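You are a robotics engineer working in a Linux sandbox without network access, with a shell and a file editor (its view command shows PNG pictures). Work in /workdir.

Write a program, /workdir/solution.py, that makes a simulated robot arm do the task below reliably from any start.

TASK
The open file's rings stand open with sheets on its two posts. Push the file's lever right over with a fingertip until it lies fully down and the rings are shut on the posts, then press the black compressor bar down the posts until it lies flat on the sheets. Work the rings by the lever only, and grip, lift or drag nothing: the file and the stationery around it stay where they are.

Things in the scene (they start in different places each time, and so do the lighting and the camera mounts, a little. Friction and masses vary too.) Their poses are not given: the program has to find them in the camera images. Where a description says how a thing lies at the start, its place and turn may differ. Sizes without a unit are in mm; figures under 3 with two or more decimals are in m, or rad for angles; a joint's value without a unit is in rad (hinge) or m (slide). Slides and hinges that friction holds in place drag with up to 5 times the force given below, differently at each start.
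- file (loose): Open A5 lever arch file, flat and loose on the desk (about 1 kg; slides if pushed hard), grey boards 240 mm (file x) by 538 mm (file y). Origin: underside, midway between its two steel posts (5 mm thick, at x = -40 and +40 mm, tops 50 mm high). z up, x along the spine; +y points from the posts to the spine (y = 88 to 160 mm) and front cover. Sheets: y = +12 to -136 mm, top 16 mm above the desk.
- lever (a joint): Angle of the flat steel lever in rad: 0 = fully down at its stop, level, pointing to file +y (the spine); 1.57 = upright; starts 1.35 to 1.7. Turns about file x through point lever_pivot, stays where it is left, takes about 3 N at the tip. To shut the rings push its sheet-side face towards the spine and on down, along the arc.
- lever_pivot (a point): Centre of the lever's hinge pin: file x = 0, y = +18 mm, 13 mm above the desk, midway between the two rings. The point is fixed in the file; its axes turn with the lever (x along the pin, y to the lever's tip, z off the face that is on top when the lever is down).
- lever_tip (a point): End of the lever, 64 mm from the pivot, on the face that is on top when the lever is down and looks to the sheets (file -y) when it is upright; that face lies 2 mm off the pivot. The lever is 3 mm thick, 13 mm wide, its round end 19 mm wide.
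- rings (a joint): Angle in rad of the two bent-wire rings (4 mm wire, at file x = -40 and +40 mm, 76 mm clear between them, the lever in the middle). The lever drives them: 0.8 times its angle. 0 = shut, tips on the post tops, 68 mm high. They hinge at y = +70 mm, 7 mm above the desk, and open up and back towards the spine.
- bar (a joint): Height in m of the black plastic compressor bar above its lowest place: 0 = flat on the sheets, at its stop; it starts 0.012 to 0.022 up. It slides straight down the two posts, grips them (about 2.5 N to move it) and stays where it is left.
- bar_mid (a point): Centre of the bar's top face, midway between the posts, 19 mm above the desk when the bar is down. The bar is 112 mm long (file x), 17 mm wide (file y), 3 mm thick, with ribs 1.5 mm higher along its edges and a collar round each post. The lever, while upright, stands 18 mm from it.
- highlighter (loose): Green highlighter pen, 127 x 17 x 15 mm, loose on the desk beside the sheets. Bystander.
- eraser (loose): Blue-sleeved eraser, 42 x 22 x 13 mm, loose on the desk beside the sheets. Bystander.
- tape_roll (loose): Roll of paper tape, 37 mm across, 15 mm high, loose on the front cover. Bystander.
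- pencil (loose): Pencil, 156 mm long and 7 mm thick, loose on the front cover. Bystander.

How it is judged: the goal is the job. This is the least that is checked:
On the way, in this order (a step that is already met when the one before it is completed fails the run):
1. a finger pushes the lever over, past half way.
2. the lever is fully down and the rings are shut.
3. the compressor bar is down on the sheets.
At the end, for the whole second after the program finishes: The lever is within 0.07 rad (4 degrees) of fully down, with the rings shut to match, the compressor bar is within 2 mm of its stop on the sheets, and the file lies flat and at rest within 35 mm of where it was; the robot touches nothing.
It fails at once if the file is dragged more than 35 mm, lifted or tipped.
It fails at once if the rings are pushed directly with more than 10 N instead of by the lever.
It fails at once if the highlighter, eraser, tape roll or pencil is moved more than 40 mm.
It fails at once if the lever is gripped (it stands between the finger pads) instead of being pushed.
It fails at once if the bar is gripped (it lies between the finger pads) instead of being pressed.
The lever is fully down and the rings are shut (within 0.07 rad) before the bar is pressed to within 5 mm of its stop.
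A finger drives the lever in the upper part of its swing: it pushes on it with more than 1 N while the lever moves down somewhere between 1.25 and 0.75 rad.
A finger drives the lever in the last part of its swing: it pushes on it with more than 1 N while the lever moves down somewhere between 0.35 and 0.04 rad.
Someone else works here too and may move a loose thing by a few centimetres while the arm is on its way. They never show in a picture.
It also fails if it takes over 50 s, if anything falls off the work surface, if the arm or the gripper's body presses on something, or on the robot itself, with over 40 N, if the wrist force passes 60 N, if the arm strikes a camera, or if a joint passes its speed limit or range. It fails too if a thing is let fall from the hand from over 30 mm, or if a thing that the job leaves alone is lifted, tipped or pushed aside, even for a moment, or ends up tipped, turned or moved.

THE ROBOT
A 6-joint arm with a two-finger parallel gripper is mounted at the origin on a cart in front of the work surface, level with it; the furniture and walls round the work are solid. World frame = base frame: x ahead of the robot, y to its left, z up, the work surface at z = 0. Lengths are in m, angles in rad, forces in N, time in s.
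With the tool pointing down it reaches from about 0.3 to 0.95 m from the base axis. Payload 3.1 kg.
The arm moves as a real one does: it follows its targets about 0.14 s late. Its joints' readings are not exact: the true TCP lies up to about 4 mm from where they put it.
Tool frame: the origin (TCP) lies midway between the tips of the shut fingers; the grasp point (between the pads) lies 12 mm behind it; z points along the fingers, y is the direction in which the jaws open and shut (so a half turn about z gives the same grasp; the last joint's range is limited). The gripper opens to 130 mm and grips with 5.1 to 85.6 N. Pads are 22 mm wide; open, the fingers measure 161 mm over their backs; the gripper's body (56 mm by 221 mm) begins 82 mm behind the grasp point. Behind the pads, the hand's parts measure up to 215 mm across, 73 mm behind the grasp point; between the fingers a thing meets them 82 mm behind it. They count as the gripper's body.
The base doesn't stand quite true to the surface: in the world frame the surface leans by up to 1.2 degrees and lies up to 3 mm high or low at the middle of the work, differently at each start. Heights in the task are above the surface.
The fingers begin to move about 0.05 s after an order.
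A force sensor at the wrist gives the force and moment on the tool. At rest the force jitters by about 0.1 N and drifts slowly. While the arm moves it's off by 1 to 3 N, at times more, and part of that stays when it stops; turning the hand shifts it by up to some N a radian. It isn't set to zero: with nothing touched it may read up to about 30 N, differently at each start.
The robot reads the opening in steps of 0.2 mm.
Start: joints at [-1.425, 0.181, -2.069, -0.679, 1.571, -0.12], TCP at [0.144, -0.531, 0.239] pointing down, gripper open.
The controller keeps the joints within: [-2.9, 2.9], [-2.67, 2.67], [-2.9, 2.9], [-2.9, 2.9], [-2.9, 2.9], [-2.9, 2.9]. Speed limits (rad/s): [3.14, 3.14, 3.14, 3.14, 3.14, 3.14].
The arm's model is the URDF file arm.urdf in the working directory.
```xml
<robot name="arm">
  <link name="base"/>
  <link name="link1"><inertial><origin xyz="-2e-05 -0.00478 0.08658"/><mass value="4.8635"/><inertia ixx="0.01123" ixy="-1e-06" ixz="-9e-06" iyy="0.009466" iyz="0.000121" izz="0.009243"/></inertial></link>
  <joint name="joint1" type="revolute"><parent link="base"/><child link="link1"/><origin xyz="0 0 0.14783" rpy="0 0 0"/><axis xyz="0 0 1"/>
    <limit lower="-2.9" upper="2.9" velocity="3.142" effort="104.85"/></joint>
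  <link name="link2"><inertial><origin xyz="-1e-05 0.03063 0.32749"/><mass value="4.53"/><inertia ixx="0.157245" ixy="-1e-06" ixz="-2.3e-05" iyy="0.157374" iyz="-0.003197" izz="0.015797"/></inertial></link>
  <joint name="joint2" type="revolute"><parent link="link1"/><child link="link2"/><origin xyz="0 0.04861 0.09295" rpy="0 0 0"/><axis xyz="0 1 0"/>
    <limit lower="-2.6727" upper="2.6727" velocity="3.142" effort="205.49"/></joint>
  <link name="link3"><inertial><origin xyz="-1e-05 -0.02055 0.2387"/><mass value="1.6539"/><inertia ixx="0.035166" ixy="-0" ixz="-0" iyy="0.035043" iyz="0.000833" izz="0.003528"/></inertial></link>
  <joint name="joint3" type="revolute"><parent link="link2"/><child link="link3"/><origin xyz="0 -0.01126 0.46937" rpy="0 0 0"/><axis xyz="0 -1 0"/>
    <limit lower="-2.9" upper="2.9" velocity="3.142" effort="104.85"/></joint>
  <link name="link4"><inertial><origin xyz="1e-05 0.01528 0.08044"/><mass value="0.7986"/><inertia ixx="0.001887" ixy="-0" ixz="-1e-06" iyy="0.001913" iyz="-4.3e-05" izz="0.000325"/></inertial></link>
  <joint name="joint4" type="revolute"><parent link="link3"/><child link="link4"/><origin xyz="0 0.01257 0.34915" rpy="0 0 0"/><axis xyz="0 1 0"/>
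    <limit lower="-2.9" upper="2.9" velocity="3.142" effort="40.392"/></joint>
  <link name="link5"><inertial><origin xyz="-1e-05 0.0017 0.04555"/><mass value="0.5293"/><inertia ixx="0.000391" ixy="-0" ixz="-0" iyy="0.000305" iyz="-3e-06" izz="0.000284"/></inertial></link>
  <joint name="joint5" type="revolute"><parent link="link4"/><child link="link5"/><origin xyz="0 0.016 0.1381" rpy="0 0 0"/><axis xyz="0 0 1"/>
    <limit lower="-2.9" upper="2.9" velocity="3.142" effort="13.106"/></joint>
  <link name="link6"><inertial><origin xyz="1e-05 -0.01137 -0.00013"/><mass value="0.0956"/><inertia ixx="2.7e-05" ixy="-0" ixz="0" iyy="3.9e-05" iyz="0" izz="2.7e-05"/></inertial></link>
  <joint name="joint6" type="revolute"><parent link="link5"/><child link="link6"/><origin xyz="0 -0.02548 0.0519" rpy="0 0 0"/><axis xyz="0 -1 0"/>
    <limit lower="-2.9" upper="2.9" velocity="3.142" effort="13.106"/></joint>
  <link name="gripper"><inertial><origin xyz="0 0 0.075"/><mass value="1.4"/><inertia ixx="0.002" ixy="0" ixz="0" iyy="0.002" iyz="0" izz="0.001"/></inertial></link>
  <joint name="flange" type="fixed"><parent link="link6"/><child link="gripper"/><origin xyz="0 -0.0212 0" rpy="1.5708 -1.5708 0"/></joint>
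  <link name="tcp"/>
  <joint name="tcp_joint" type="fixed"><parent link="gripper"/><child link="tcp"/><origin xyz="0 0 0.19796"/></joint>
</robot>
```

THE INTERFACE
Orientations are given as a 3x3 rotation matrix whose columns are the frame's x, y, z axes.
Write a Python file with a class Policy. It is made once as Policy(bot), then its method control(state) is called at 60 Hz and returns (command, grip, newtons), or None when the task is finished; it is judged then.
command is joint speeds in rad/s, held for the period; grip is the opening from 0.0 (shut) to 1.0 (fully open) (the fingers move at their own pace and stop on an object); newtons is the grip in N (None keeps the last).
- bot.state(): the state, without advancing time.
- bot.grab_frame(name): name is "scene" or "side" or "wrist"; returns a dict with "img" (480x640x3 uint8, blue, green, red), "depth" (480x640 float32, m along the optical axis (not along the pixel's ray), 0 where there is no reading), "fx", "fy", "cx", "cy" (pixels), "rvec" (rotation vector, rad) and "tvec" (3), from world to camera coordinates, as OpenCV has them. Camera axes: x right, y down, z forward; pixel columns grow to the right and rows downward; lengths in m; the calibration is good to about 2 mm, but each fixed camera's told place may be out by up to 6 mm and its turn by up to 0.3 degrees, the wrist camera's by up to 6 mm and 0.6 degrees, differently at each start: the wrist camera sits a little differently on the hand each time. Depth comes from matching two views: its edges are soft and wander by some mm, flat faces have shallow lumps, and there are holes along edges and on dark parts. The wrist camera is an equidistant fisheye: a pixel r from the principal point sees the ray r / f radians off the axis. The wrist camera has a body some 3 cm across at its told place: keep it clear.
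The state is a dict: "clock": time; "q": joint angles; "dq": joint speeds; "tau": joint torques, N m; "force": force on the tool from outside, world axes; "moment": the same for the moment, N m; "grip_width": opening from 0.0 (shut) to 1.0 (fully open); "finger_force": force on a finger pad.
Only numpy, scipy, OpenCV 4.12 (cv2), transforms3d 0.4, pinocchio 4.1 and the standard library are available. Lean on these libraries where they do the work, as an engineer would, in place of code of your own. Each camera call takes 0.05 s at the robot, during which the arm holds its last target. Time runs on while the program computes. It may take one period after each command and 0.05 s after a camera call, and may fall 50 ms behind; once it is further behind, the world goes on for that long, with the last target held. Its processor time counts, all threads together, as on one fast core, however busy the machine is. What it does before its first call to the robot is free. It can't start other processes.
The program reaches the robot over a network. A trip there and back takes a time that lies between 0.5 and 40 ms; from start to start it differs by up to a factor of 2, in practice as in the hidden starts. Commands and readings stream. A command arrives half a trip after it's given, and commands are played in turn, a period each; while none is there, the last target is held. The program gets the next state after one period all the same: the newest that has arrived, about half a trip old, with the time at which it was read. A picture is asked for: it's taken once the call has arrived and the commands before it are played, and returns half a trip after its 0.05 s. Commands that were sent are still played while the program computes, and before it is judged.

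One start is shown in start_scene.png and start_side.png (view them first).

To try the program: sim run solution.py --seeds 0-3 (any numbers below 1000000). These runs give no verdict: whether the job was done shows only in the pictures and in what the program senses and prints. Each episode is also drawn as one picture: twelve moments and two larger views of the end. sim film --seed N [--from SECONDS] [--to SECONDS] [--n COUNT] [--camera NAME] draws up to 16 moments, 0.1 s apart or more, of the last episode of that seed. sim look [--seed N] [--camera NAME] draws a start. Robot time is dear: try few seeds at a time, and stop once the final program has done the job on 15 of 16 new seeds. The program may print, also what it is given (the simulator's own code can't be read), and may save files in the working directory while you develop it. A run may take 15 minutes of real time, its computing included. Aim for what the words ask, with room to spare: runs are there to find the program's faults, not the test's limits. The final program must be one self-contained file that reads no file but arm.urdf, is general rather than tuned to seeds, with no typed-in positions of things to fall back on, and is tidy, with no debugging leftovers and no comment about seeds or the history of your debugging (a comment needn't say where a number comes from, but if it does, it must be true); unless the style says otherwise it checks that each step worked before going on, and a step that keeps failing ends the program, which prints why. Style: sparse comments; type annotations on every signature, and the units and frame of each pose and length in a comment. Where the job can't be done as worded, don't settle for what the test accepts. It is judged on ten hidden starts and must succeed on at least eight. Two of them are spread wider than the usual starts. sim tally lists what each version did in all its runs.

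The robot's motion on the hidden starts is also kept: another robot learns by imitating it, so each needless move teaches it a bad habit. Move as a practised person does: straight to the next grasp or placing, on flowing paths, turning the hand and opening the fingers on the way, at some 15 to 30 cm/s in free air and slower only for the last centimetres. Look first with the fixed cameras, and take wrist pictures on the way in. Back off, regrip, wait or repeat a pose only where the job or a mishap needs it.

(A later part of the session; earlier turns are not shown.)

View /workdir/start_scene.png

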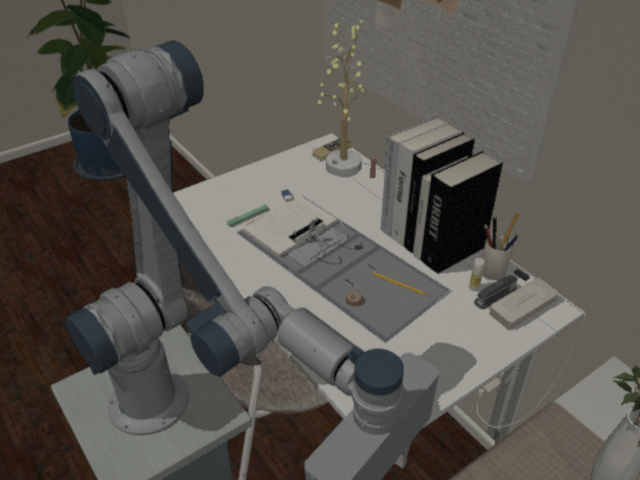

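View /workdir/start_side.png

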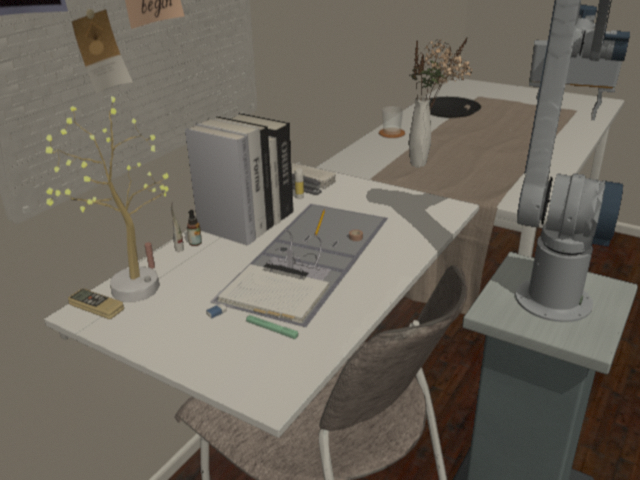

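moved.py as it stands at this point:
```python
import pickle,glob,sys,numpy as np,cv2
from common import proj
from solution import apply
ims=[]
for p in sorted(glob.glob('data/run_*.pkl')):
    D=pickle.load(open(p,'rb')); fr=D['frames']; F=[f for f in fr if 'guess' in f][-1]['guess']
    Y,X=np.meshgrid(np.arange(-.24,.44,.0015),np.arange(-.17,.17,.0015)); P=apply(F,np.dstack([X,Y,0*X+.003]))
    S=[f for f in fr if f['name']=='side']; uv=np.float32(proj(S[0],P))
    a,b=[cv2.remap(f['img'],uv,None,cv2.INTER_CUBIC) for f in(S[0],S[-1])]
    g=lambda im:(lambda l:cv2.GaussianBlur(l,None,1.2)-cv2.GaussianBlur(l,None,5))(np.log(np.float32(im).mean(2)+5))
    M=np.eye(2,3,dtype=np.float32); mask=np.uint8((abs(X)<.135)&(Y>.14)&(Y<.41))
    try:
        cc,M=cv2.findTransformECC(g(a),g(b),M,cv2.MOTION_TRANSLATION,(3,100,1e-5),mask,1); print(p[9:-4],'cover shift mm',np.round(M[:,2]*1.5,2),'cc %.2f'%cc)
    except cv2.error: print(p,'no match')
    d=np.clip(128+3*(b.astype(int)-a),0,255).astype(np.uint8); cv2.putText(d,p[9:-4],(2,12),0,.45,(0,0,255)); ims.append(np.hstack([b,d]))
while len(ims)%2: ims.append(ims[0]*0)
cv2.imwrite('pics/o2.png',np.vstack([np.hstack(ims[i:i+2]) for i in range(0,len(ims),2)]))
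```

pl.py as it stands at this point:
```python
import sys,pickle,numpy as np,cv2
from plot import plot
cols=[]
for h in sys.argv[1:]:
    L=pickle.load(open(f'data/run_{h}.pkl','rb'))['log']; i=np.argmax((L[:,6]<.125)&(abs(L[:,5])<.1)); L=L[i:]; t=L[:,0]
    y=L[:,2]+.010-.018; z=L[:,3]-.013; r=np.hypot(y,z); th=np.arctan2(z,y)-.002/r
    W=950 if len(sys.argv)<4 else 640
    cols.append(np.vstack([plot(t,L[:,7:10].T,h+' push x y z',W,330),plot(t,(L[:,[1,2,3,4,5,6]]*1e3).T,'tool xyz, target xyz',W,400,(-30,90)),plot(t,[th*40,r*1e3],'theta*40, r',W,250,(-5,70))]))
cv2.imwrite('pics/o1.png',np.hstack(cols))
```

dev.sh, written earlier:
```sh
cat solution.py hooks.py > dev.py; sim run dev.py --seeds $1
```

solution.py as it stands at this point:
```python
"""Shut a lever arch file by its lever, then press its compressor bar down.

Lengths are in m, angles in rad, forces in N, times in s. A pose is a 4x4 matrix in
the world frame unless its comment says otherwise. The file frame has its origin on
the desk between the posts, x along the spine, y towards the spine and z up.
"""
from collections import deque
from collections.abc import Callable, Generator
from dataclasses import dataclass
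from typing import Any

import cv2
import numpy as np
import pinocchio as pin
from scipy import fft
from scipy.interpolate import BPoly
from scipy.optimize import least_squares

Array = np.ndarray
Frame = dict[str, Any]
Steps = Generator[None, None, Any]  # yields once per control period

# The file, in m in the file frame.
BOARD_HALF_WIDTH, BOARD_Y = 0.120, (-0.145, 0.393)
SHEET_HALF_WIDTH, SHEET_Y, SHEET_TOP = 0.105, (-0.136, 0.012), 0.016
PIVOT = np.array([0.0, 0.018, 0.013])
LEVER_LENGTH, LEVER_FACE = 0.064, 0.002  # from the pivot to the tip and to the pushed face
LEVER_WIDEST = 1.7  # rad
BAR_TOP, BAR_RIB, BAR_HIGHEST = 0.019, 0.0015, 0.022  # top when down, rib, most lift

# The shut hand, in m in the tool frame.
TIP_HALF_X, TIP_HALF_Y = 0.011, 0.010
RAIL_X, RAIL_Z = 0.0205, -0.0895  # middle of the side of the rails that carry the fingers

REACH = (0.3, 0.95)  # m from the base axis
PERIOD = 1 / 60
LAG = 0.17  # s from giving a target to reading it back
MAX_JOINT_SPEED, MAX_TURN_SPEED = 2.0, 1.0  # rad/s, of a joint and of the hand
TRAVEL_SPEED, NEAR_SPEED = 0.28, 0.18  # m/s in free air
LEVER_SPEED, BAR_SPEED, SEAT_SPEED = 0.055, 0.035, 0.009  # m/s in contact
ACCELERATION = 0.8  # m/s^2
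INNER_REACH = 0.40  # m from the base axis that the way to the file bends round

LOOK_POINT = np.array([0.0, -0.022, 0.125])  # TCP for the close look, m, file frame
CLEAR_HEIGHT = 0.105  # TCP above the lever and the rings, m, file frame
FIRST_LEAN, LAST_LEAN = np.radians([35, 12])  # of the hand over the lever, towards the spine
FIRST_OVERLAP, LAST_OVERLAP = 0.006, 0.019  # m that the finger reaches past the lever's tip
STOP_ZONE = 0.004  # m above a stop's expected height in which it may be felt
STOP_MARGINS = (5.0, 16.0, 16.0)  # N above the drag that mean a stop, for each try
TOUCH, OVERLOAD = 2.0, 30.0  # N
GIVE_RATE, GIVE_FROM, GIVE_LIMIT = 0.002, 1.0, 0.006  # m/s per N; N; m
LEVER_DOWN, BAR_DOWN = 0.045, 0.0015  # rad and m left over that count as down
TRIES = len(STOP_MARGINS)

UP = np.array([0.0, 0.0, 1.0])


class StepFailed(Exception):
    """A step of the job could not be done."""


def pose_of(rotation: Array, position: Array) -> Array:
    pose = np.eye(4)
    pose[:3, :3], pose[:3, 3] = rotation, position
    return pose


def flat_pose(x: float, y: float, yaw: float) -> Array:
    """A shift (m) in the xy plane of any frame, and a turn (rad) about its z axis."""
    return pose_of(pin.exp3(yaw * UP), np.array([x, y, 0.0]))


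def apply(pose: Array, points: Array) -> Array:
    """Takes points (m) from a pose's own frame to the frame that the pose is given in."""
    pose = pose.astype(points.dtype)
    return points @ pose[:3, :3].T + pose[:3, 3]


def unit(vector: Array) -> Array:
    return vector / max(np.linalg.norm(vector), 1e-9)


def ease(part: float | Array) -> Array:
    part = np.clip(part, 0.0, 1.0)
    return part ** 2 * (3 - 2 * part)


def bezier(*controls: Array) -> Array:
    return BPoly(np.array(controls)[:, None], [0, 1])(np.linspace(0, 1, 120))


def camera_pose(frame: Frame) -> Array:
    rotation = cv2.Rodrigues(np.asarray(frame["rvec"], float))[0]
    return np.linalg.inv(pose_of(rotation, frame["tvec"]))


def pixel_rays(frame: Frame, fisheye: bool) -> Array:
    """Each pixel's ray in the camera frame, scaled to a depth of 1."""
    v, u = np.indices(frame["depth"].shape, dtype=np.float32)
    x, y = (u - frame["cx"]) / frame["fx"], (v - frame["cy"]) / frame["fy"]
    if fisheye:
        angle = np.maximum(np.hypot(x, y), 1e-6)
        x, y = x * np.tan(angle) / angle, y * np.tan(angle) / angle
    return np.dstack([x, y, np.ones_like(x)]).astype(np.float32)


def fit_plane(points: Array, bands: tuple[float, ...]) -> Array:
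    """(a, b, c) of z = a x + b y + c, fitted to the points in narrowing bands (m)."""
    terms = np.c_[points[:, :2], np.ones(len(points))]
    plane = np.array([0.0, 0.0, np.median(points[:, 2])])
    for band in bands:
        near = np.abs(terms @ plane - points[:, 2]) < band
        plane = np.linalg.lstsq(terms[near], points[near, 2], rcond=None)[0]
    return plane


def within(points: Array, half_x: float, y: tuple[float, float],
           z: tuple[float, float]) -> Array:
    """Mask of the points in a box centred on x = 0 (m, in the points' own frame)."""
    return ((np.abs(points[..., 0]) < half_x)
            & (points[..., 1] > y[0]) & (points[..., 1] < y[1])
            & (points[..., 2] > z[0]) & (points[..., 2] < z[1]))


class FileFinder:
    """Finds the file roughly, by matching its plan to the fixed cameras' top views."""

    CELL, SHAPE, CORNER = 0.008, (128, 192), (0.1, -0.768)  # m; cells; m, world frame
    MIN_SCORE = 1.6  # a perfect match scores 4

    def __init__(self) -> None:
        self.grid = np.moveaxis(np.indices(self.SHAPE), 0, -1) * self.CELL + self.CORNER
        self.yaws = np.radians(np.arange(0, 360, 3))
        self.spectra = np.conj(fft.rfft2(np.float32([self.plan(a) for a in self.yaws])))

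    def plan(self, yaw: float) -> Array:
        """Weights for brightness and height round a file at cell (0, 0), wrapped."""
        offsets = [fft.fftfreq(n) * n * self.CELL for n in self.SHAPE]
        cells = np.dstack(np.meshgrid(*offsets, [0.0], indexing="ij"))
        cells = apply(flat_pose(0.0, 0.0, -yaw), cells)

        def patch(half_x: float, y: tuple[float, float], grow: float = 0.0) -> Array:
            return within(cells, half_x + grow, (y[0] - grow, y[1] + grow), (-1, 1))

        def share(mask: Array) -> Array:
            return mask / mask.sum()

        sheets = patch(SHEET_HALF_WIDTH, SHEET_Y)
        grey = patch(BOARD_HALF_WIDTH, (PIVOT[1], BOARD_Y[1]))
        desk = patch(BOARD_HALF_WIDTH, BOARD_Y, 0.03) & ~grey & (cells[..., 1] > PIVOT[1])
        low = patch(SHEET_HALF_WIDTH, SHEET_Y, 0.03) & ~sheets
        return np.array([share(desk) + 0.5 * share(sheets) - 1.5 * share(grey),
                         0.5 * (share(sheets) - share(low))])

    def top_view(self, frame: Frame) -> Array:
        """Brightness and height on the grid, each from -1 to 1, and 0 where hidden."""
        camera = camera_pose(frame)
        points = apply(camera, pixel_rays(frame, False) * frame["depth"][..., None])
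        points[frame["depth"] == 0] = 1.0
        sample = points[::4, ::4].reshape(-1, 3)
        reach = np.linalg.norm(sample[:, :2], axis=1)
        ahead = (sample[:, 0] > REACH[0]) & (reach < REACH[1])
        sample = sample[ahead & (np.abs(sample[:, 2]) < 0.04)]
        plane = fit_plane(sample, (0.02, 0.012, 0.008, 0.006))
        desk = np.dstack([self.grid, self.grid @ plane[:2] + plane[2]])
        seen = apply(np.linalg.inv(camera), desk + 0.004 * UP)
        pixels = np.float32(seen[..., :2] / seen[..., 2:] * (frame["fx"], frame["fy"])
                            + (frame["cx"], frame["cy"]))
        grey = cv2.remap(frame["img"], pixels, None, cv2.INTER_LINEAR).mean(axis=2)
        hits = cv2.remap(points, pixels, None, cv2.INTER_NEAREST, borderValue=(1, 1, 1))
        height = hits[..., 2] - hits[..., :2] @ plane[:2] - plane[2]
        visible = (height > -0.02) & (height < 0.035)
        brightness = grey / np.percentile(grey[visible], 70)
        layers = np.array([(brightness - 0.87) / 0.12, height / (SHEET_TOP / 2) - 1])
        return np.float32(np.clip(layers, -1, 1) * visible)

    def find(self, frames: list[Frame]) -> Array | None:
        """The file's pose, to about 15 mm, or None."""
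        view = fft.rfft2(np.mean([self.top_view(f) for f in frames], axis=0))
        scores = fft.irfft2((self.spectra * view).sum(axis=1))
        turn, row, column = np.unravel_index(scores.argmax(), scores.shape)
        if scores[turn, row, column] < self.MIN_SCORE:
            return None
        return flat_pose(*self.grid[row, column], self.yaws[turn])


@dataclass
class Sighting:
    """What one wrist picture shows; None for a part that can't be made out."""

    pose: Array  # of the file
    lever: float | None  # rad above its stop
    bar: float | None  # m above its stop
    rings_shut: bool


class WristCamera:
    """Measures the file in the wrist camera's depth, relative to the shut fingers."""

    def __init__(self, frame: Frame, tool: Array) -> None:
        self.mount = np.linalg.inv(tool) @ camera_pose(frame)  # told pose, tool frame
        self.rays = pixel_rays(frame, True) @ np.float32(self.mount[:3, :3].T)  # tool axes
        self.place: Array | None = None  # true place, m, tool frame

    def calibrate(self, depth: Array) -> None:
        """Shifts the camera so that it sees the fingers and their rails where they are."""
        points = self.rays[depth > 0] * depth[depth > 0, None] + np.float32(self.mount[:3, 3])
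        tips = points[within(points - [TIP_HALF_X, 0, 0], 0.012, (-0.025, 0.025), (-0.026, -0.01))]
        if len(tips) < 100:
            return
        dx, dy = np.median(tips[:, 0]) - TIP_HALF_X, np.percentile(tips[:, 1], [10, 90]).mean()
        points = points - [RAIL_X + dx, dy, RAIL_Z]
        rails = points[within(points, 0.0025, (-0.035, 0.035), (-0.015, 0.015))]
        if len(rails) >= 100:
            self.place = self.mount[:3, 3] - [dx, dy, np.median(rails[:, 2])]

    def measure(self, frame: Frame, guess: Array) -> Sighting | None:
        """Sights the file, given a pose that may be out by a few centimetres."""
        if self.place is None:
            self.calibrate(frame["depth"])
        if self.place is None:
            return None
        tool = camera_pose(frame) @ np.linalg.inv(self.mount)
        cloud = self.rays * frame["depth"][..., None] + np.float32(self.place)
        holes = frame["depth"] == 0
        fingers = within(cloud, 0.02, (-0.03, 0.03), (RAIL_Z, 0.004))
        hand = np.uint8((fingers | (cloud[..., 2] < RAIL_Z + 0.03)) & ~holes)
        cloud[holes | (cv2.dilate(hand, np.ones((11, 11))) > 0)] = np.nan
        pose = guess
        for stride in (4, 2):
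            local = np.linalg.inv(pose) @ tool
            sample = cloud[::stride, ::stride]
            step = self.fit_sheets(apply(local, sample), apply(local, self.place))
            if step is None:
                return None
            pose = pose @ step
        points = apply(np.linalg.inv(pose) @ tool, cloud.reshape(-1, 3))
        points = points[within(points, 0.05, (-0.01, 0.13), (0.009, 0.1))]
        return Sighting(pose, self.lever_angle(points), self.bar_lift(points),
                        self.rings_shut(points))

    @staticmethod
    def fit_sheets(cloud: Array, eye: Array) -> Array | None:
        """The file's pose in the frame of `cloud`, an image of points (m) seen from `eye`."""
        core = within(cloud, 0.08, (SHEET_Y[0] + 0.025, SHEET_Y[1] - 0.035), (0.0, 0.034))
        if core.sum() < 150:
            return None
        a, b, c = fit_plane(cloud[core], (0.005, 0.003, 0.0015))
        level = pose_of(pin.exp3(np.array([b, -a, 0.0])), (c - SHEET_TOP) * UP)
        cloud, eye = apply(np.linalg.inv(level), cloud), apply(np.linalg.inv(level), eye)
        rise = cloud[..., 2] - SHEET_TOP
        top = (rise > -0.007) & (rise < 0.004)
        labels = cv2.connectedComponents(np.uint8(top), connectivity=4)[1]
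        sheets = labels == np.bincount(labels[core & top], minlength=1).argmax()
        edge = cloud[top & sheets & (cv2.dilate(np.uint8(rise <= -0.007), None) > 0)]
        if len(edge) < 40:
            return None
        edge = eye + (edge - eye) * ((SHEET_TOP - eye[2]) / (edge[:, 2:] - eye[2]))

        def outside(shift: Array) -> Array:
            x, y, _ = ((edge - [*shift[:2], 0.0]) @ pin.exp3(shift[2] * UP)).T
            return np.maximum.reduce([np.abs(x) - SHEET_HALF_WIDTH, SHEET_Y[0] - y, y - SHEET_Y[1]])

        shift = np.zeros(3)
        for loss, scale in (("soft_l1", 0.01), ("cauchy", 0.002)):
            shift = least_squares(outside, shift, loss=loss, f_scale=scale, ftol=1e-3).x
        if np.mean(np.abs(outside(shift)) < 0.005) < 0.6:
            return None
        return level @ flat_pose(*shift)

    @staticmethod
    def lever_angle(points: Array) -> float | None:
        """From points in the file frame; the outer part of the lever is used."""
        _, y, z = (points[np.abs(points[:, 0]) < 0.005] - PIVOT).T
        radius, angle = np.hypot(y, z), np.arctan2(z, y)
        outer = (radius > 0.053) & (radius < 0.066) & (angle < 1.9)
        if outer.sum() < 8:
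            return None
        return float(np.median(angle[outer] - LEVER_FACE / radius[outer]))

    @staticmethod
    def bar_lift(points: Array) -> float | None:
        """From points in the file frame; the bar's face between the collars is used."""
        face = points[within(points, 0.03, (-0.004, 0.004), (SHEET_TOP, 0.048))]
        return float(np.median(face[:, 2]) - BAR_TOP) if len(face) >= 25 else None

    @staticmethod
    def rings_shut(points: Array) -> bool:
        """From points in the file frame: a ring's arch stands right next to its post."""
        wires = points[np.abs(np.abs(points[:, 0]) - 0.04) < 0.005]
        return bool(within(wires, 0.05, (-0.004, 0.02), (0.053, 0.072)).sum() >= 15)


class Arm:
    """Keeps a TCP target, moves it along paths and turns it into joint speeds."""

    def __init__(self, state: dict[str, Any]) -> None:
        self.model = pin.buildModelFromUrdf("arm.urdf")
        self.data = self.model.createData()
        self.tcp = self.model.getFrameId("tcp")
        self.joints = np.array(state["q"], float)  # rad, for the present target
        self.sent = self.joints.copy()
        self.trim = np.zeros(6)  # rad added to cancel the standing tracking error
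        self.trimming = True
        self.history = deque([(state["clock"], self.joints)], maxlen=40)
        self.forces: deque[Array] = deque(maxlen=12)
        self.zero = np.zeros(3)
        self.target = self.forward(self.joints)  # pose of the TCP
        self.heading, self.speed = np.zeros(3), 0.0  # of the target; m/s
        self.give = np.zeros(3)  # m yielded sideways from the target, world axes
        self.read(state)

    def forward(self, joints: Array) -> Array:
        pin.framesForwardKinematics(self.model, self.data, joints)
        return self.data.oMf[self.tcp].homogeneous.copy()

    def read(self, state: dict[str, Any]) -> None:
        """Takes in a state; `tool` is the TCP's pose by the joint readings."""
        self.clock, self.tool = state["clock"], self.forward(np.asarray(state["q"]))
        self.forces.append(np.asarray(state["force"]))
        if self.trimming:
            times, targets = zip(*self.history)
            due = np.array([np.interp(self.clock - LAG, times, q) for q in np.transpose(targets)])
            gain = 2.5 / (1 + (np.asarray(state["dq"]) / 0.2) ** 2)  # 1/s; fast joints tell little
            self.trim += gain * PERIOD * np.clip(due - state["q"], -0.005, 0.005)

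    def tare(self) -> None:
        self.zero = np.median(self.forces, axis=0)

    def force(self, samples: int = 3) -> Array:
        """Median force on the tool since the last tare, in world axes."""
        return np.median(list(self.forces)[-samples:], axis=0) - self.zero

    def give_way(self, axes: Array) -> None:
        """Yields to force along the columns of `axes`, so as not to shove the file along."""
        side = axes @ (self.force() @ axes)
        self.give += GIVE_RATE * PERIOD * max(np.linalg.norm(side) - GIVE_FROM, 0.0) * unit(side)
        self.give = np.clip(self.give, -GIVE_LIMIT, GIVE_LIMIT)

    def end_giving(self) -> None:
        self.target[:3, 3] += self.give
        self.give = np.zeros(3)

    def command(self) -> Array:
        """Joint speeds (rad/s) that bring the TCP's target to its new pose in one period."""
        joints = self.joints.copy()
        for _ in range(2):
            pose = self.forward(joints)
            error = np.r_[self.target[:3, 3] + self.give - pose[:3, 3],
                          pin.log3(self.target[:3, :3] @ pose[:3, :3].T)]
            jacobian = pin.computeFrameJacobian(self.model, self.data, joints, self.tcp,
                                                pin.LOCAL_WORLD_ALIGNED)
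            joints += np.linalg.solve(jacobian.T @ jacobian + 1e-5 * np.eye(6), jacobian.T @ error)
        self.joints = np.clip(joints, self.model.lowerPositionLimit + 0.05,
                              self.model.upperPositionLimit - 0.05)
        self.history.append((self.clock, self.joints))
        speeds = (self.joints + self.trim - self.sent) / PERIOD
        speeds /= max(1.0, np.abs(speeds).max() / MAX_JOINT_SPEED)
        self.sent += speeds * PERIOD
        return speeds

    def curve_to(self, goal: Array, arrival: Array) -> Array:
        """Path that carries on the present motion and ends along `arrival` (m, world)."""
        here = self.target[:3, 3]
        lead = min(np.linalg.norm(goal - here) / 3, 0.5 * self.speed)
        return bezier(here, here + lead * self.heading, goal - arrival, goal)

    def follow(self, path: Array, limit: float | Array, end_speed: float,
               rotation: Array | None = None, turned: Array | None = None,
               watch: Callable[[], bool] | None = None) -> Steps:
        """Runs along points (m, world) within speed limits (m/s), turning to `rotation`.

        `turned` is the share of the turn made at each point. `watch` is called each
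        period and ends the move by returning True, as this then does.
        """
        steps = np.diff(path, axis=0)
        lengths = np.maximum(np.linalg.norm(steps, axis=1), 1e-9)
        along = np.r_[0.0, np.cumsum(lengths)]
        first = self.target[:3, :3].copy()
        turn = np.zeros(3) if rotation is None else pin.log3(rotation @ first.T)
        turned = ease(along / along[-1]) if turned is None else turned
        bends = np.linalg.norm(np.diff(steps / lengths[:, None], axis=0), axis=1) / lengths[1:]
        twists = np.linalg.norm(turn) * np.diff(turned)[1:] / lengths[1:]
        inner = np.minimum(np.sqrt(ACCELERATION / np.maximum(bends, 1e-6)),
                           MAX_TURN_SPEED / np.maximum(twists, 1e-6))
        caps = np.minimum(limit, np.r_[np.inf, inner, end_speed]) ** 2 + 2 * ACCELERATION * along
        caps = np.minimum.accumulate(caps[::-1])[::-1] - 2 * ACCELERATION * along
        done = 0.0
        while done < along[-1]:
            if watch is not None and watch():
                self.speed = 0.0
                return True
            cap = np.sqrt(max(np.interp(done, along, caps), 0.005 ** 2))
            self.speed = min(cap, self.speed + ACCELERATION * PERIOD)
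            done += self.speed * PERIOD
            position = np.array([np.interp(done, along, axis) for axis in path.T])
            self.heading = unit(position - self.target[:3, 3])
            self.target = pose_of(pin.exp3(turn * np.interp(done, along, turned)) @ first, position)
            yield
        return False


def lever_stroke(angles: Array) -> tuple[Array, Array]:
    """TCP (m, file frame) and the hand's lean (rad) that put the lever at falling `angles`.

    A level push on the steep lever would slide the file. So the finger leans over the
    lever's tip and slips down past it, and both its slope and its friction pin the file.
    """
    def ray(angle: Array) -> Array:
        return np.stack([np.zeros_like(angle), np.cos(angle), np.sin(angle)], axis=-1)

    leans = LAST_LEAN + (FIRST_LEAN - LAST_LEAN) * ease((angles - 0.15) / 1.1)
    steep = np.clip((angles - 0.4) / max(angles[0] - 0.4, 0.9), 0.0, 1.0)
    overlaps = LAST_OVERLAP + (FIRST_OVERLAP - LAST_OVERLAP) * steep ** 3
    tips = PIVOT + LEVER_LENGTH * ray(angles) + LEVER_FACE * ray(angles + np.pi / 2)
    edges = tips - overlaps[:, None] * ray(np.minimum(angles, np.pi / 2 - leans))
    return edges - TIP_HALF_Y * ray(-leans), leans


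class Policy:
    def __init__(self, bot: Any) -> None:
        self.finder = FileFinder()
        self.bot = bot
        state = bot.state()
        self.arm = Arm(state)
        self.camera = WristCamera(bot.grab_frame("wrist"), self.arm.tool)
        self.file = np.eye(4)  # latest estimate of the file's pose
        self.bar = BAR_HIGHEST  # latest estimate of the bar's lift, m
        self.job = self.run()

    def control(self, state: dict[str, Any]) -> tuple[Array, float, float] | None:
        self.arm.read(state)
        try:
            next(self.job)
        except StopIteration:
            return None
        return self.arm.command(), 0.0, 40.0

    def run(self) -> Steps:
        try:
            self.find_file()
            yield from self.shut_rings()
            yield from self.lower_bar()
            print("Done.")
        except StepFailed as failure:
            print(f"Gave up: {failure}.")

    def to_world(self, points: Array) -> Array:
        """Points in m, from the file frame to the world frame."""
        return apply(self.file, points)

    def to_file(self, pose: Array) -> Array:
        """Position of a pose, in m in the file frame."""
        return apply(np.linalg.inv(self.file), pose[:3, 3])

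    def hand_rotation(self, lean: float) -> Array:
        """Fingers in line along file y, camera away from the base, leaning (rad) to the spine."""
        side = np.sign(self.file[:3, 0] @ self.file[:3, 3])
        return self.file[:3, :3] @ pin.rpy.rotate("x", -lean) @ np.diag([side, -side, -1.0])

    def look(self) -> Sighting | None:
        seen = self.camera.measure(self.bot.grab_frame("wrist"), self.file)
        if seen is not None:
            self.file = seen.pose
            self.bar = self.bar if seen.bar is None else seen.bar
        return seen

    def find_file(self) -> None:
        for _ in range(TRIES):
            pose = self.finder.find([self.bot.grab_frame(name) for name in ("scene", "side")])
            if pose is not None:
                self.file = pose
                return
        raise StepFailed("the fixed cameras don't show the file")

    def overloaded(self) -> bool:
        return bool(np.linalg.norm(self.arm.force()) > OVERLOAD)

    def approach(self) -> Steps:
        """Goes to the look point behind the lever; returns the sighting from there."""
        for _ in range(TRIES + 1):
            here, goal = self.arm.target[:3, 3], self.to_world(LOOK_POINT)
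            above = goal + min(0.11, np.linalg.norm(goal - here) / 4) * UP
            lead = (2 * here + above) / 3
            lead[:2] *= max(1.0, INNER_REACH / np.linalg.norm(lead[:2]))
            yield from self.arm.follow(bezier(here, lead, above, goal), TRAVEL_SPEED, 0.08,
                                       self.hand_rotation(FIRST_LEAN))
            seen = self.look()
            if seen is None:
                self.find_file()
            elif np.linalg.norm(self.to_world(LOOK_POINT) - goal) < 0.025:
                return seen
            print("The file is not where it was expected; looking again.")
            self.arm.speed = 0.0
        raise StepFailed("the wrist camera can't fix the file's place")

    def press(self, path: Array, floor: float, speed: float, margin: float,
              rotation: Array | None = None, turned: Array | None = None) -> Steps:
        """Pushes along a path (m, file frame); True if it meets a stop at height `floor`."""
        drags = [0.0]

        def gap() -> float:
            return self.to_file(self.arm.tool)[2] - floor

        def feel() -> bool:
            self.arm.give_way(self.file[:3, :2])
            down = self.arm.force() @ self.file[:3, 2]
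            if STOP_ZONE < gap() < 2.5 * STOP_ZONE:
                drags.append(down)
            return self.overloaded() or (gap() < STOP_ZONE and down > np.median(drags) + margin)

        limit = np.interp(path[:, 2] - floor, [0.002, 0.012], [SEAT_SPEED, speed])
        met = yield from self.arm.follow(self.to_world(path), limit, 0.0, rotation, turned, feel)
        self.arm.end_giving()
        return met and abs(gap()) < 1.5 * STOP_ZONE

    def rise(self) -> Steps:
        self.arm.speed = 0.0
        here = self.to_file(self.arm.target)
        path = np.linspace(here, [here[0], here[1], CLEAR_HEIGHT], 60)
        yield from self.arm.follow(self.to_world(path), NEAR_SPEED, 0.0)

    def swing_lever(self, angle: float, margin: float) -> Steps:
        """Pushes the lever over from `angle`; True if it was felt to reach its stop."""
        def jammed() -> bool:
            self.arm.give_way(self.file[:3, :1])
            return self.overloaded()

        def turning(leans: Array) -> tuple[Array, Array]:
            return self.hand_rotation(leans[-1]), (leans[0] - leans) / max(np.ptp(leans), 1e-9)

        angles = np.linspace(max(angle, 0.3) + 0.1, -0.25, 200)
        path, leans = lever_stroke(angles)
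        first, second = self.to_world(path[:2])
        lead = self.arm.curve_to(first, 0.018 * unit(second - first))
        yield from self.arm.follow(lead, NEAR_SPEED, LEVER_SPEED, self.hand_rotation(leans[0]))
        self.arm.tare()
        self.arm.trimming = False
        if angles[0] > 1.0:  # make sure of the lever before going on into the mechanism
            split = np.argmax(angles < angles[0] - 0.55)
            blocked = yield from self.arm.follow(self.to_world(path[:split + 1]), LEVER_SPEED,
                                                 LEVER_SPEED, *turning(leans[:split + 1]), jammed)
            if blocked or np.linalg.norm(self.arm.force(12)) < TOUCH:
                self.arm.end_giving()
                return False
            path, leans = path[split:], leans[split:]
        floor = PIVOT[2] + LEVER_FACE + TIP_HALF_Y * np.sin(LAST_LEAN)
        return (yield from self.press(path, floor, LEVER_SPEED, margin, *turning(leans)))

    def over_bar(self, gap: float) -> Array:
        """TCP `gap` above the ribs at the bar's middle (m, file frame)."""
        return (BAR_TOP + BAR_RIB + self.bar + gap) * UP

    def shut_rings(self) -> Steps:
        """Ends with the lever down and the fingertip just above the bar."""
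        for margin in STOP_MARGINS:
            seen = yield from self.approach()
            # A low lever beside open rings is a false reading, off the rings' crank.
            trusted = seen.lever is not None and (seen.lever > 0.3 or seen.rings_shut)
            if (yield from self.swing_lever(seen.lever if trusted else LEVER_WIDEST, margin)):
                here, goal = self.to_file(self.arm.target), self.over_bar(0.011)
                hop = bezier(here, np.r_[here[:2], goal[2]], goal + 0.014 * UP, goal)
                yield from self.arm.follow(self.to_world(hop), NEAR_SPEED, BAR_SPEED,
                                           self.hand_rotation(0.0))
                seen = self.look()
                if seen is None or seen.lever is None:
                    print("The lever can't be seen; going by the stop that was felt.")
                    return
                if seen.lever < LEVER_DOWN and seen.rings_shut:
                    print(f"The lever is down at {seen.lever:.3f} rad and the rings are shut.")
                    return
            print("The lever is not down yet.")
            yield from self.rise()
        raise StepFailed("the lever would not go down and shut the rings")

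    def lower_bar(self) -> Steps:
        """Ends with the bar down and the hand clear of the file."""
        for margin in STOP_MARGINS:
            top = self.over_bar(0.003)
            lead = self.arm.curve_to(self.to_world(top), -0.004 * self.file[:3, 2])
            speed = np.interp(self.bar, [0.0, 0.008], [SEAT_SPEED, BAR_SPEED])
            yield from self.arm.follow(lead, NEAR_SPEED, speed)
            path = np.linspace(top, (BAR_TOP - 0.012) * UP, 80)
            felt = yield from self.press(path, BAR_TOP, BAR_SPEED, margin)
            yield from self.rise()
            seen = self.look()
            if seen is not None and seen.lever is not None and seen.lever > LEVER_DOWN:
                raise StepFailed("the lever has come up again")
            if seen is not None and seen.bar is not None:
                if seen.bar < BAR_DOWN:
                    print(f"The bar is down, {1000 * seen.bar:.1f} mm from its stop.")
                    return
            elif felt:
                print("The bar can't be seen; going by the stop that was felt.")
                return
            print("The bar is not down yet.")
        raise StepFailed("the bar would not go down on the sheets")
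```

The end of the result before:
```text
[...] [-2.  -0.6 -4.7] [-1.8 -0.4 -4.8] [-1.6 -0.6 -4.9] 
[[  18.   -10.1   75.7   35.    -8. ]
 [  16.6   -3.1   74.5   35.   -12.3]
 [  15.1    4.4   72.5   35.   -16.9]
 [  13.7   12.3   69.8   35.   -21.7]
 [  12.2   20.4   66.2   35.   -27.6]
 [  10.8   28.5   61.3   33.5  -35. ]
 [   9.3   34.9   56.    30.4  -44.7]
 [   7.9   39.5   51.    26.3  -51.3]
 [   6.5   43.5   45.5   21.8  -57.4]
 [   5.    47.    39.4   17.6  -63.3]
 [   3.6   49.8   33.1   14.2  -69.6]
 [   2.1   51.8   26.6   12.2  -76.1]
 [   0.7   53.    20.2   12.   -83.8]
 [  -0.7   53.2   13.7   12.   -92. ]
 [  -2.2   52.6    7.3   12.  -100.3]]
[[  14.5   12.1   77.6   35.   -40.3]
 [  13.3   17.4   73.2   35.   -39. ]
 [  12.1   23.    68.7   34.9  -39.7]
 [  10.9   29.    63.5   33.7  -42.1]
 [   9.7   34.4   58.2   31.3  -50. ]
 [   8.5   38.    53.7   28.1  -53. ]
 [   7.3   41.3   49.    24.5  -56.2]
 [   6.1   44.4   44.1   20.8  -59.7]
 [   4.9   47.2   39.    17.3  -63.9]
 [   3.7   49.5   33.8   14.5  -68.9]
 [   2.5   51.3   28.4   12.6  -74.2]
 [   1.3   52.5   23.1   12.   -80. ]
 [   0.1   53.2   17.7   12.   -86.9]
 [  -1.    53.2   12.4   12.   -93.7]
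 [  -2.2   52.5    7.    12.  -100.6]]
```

```bash
cd /workdir; sed -i 's/0.0205, -0.0895/0.0205, -0.089/' solution.py; rm data/run_*; sh dev.sh 1010 | grep -v drawn; sh dev.sh 6 | grep -v drawn; sh dev.sh 0 | grep -v drawn; python3 moved.py; python3 pl.py 359368 367944 359464;  sim film --seed 0 --from 3.3 --to 8 --n 12 --camera side
```

View /workdir/pics/o1.png

```text
seed 1010: ran (10.06 s)
  peaks (forces smoothed over 0.04 s; joint_speed as a share of its limit): {'wrist_N': 17.41, 'joint_speed': 0.29}
  printed:
    look t=3.07 shift [-1.4 -2.7 -0.3] yaw -1.38 lever 1.622 bar 19.488 shut False
    press True gap -0.7 xy [ 1.  53.2] drag [-1.7 -1.6 -4.3] first [-1.   2.5 -7.9]
    look t=6.44 shift [ 3.6  1.8 -0.7] yaw -0.03 lever -0.006 bar 19.852 shut True
    The lever is down at -0.006 rad and the rings are shut.
    press True gap 0.5 xy [ 0.6 -0.8] drag [-0.3  0.5 -1.9] first [-0.3  1.8 -1.5]
    look t=8.54 shift [ 0.1 -0.2 -0.2] yaw -0.31 lever -0.003 bar 0.511 shut True
    The bar is down, 0.5 mm from its stop.
    Done.
    id 359368 file [ 0.518  0.086 -0.001] yaw -26
1 run
seed 6: ran (11.13 s)
  peaks (forces smoothed over 0.04 s; joint_speed as a share of its limit): {'wrist_N': 23.68, 'joint_speed': 0.24}
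  printed:
    look t=3.92 shift [ 6.1  3.9 -2.2] yaw 1.47 lever 1.651 bar 18.764 shut False
    press True gap 1.1 xy [-2.  53.7] drag [ 2.2  0.5 -3. ] first [ -1.6   0.5 -14.9]
    look t=7.12 shift [0.1 1.2 1.1] yaw 0.30 lever -0.006 bar 18.778 shut True
    The lever is down at -0.006 rad and the rings are shut.
    press True gap 0.8 xy [-3.4  0.5] drag [ 1.  -1.5 -9.1] first [-0.3 -1.3  0. ]
    look t=9.59 shift [ 0.5 -0.4 -0.2] yaw -0.53 lever 0.000 bar 0.408 shut True
    The bar is down, 0.4 mm from its stop.
    Done.
    id 367944 file [ 0.605  0.252 -0.001] yaw 172
1 run
seed 0: ran (11.02 s)
  peaks (forces smoothed over 0.04 s; joint_speed as a share of its limit): {'wrist_N': 21.04, 'joint_speed': 0.39}
  printed:
    look t=3.98 shift [2.2 6.7 1.9] yaw 1.26 lever 1.605 bar 21.356 shut False
    press True gap -0.8 xy [-2.6 53.1] drag [-0.4  0.  -3.6] first [  0.6   0.7 -15.4]
    look t=7.35 shift [0.4 0.6 0.4] yaw 0.02 lever -0.001 bar 21.247 shut True
    The lever is down at -0.001 rad and the rings are shut.
    press True gap -0.3 xy [-2.1 -0.7] drag [ 2.5  1.2 -2.8] first [0.5 0.  0.2]
    look t=9.48 shift [ 0.3 -0.2  0.3] yaw -0.19 lever -0.012 bar 0.332 shut True
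    The bar is down, 0.3 mm from its stop.
    Done.
    id 359464 file [0.614 0.267 0.003] yaw 154
1 run
359368 cover shift mm [2.46 1.24] cc 0.95
359464 cover shift mm [-0.26 -0.36] cc 0.68
367944 cover shift mm [ 0.26 -0.03] cc 0.95
picture: /workdir/pics/part_2_0.png
```

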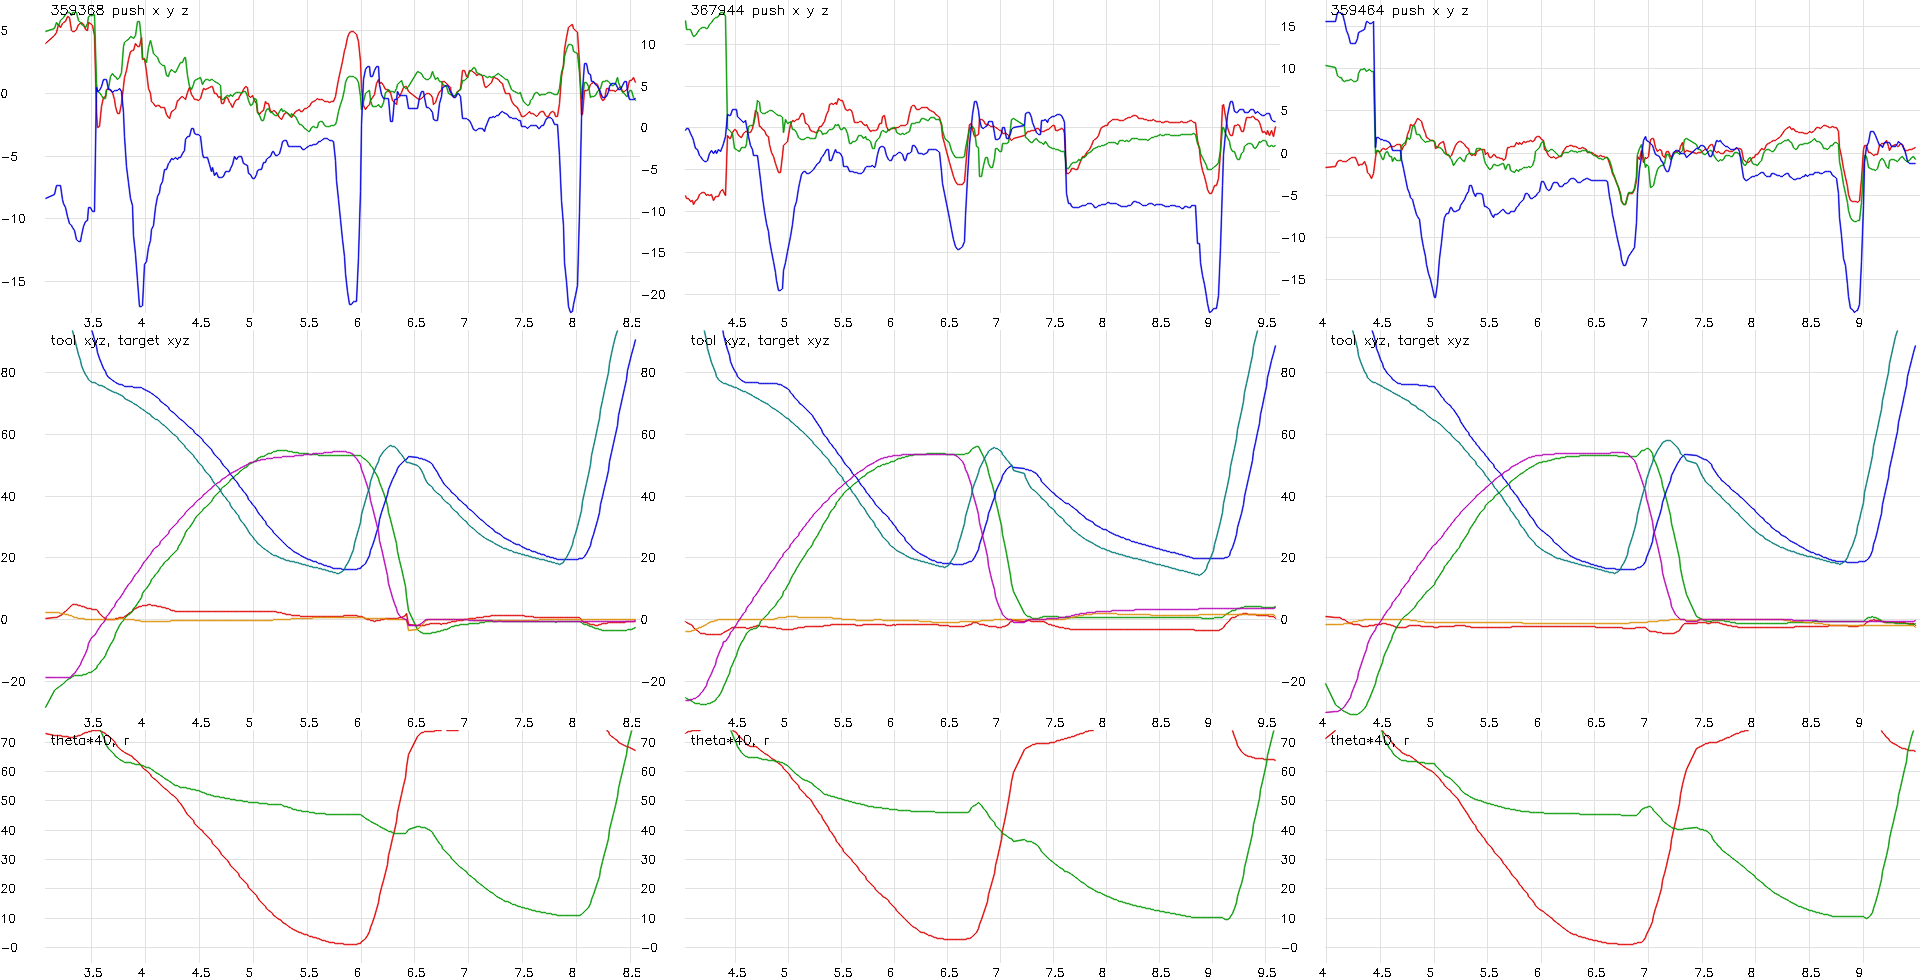

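```bash
cd /workdir; python3 - <<'E'
s=open('solution.py').read()
def rep(a,b):
    global s
    assert s.count(a)==1,a
    s=s.replace(a,b)
rep("np.radians([35, 12])","np.radians([30, 12])")
rep("        self.job = self.run()\n","        self.first_place: Array | None = None  # of the file at the first close look, m, world\n        self.job = self.run()\n")
rep("            self.file = seen.pose\n","            self.file = seen.pose\n            self.first_place = seen.pose[:3, 3] if self.first_place is None else self.first_place\n")
rep('''            print("Done.")
''','''            shift = np.linalg.norm(self.file[:3, 3] - self.first_place)
            print(f"Finished; the file lies {1000 * shift:.0f} mm from where it was first seen.")
''')
open('solution.py','w').write(s)
E
awk 'length>100{print FILENAME": "FNR": "length}' solution.py
rm data/run_*; sh dev.sh 1010 | grep -v drawn; sh dev.sh 5 | grep -v drawn; sh dev.sh 8 | grep -v drawn; python3 moved.py; python3 pl.py 359368 370000 387313;  sim film --seed 1010 --from 2.8 --to 8.6 --n 12 --camera side
```

View /workdir/pics/o1.png

View /workdir/pics/part_2_0.png

```text
seed 1010: ran (9.96 s)
  peaks (forces smoothed over 0.04 s; joint_speed as a share of its limit): {'wrist_N': 17.15, 'joint_speed': 0.28}
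  printed:
    look t=3.07 shift [-1.2 -2.8 -0.6] yaw -1.71 lever 1.618 bar 19.878 shut False
    press True gap -0.3 xy [ 1.  53.1] drag [-1.7 -1.8 -4.2] first [-0.6  2.6 -6.2]
    look t=6.36 shift [ 3.2  2.2 -0.4] yaw 0.29 lever -0.003 bar 19.889 shut True
    The lever is down at -0.003 rad and the rings are shut.
    press True gap 0.5 xy [ 0.5 -0.8] drag [ 0.   0.8 -1.9] first [ 0.   0.8 -0.6]
    look t=8.44 shift [-0.   0.1 -0.2] yaw -0.09 lever -0.007 bar 0.387 shut True
    The bar is down, 0.4 mm from its stop.
    Finished; the file lies 4 mm from where it was first seen.
    id 359368 file [ 0.518  0.087 -0.001] yaw -26
1 run
seed 5: ran (9.84 s)
  peaks (forces smoothed over 0.04 s; joint_speed as a share of its limit): {'wrist_N': 20.38, 'joint_speed': 0.22}
  printed:
    look t=3.64 shift [ 3.3  4.6 -2.1] yaw 0.70 lever 1.353 bar 16.317 shut False
    press True gap 0.2 xy [-0.9 52.1] drag [ 1.7 -0.1 -3.6] first [ 0.   2.2 -4.3]
    look t=6.44 shift [-0.9 -0.6  1.1] yaw -0.24 lever -0.004 bar 16.256 shut True
    The lever is down at -0.004 rad and the rings are shut.
    press True gap 0.1 xy [-0.1 -0.7] drag [-1.1  0.2 -2.6] first [ 0.1  0.9 -1.1]
    look t=8.28 shift [ 0.1  0.3 -0.3] yaw 0.20 lever -0.004 bar 0.426 shut True
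    The bar is down, 0.4 mm from its stop.
    Finished; the file lies 1 mm from where it was first seen.
    id 370000 file [ 0.49   0.227 -0.001] yaw -173
1 run
seed 8: ran (9.99 s)
  peaks (forces smoothed over 0.04 s; joint_speed as a share of its limit): {'wrist_N': 21.16, 'joint_speed': 0.31}
  printed:
    look t=3.28 shift [-10.4  -6.8  -2.2] yaw -0.37 lever 1.616 bar 16.197 shut False
    press True gap 0.4 xy [-0.9 53.1] drag [-2.7 -1.6 -3.1] first [-0.3  1.3 -5.7]
    look t=6.42 shift [ 2.6  2.2 -0.2] yaw 0.09 lever -0.001 bar 16.447 shut True
    The lever is down at -0.001 rad and the rings are shut.
    press True gap 0.8 xy [ 0.1 -1.7] drag [ 1.4  1.2 -6.3] first [ 0.1 -0.1  0.5]
    look t=8.47 shift [ 1.1  0.  -0.3] yaw 0.32 lever 0.000 bar 0.384 shut True
    The bar is down, 0.4 mm from its stop.
    Finished; the file lies 4 mm from where it was first seen.
    id 387313 file [ 0.477  0.164 -0.003] yaw -9
1 run
359368 cover shift mm [2.61 1.31] cc 0.95
370000 cover shift mm [-0.33 -0.27] cc 0.68
387313 cover shift mm [2.3  1.79] cc 0.97
picture: /workdir/pics/part_3_1010.png
```

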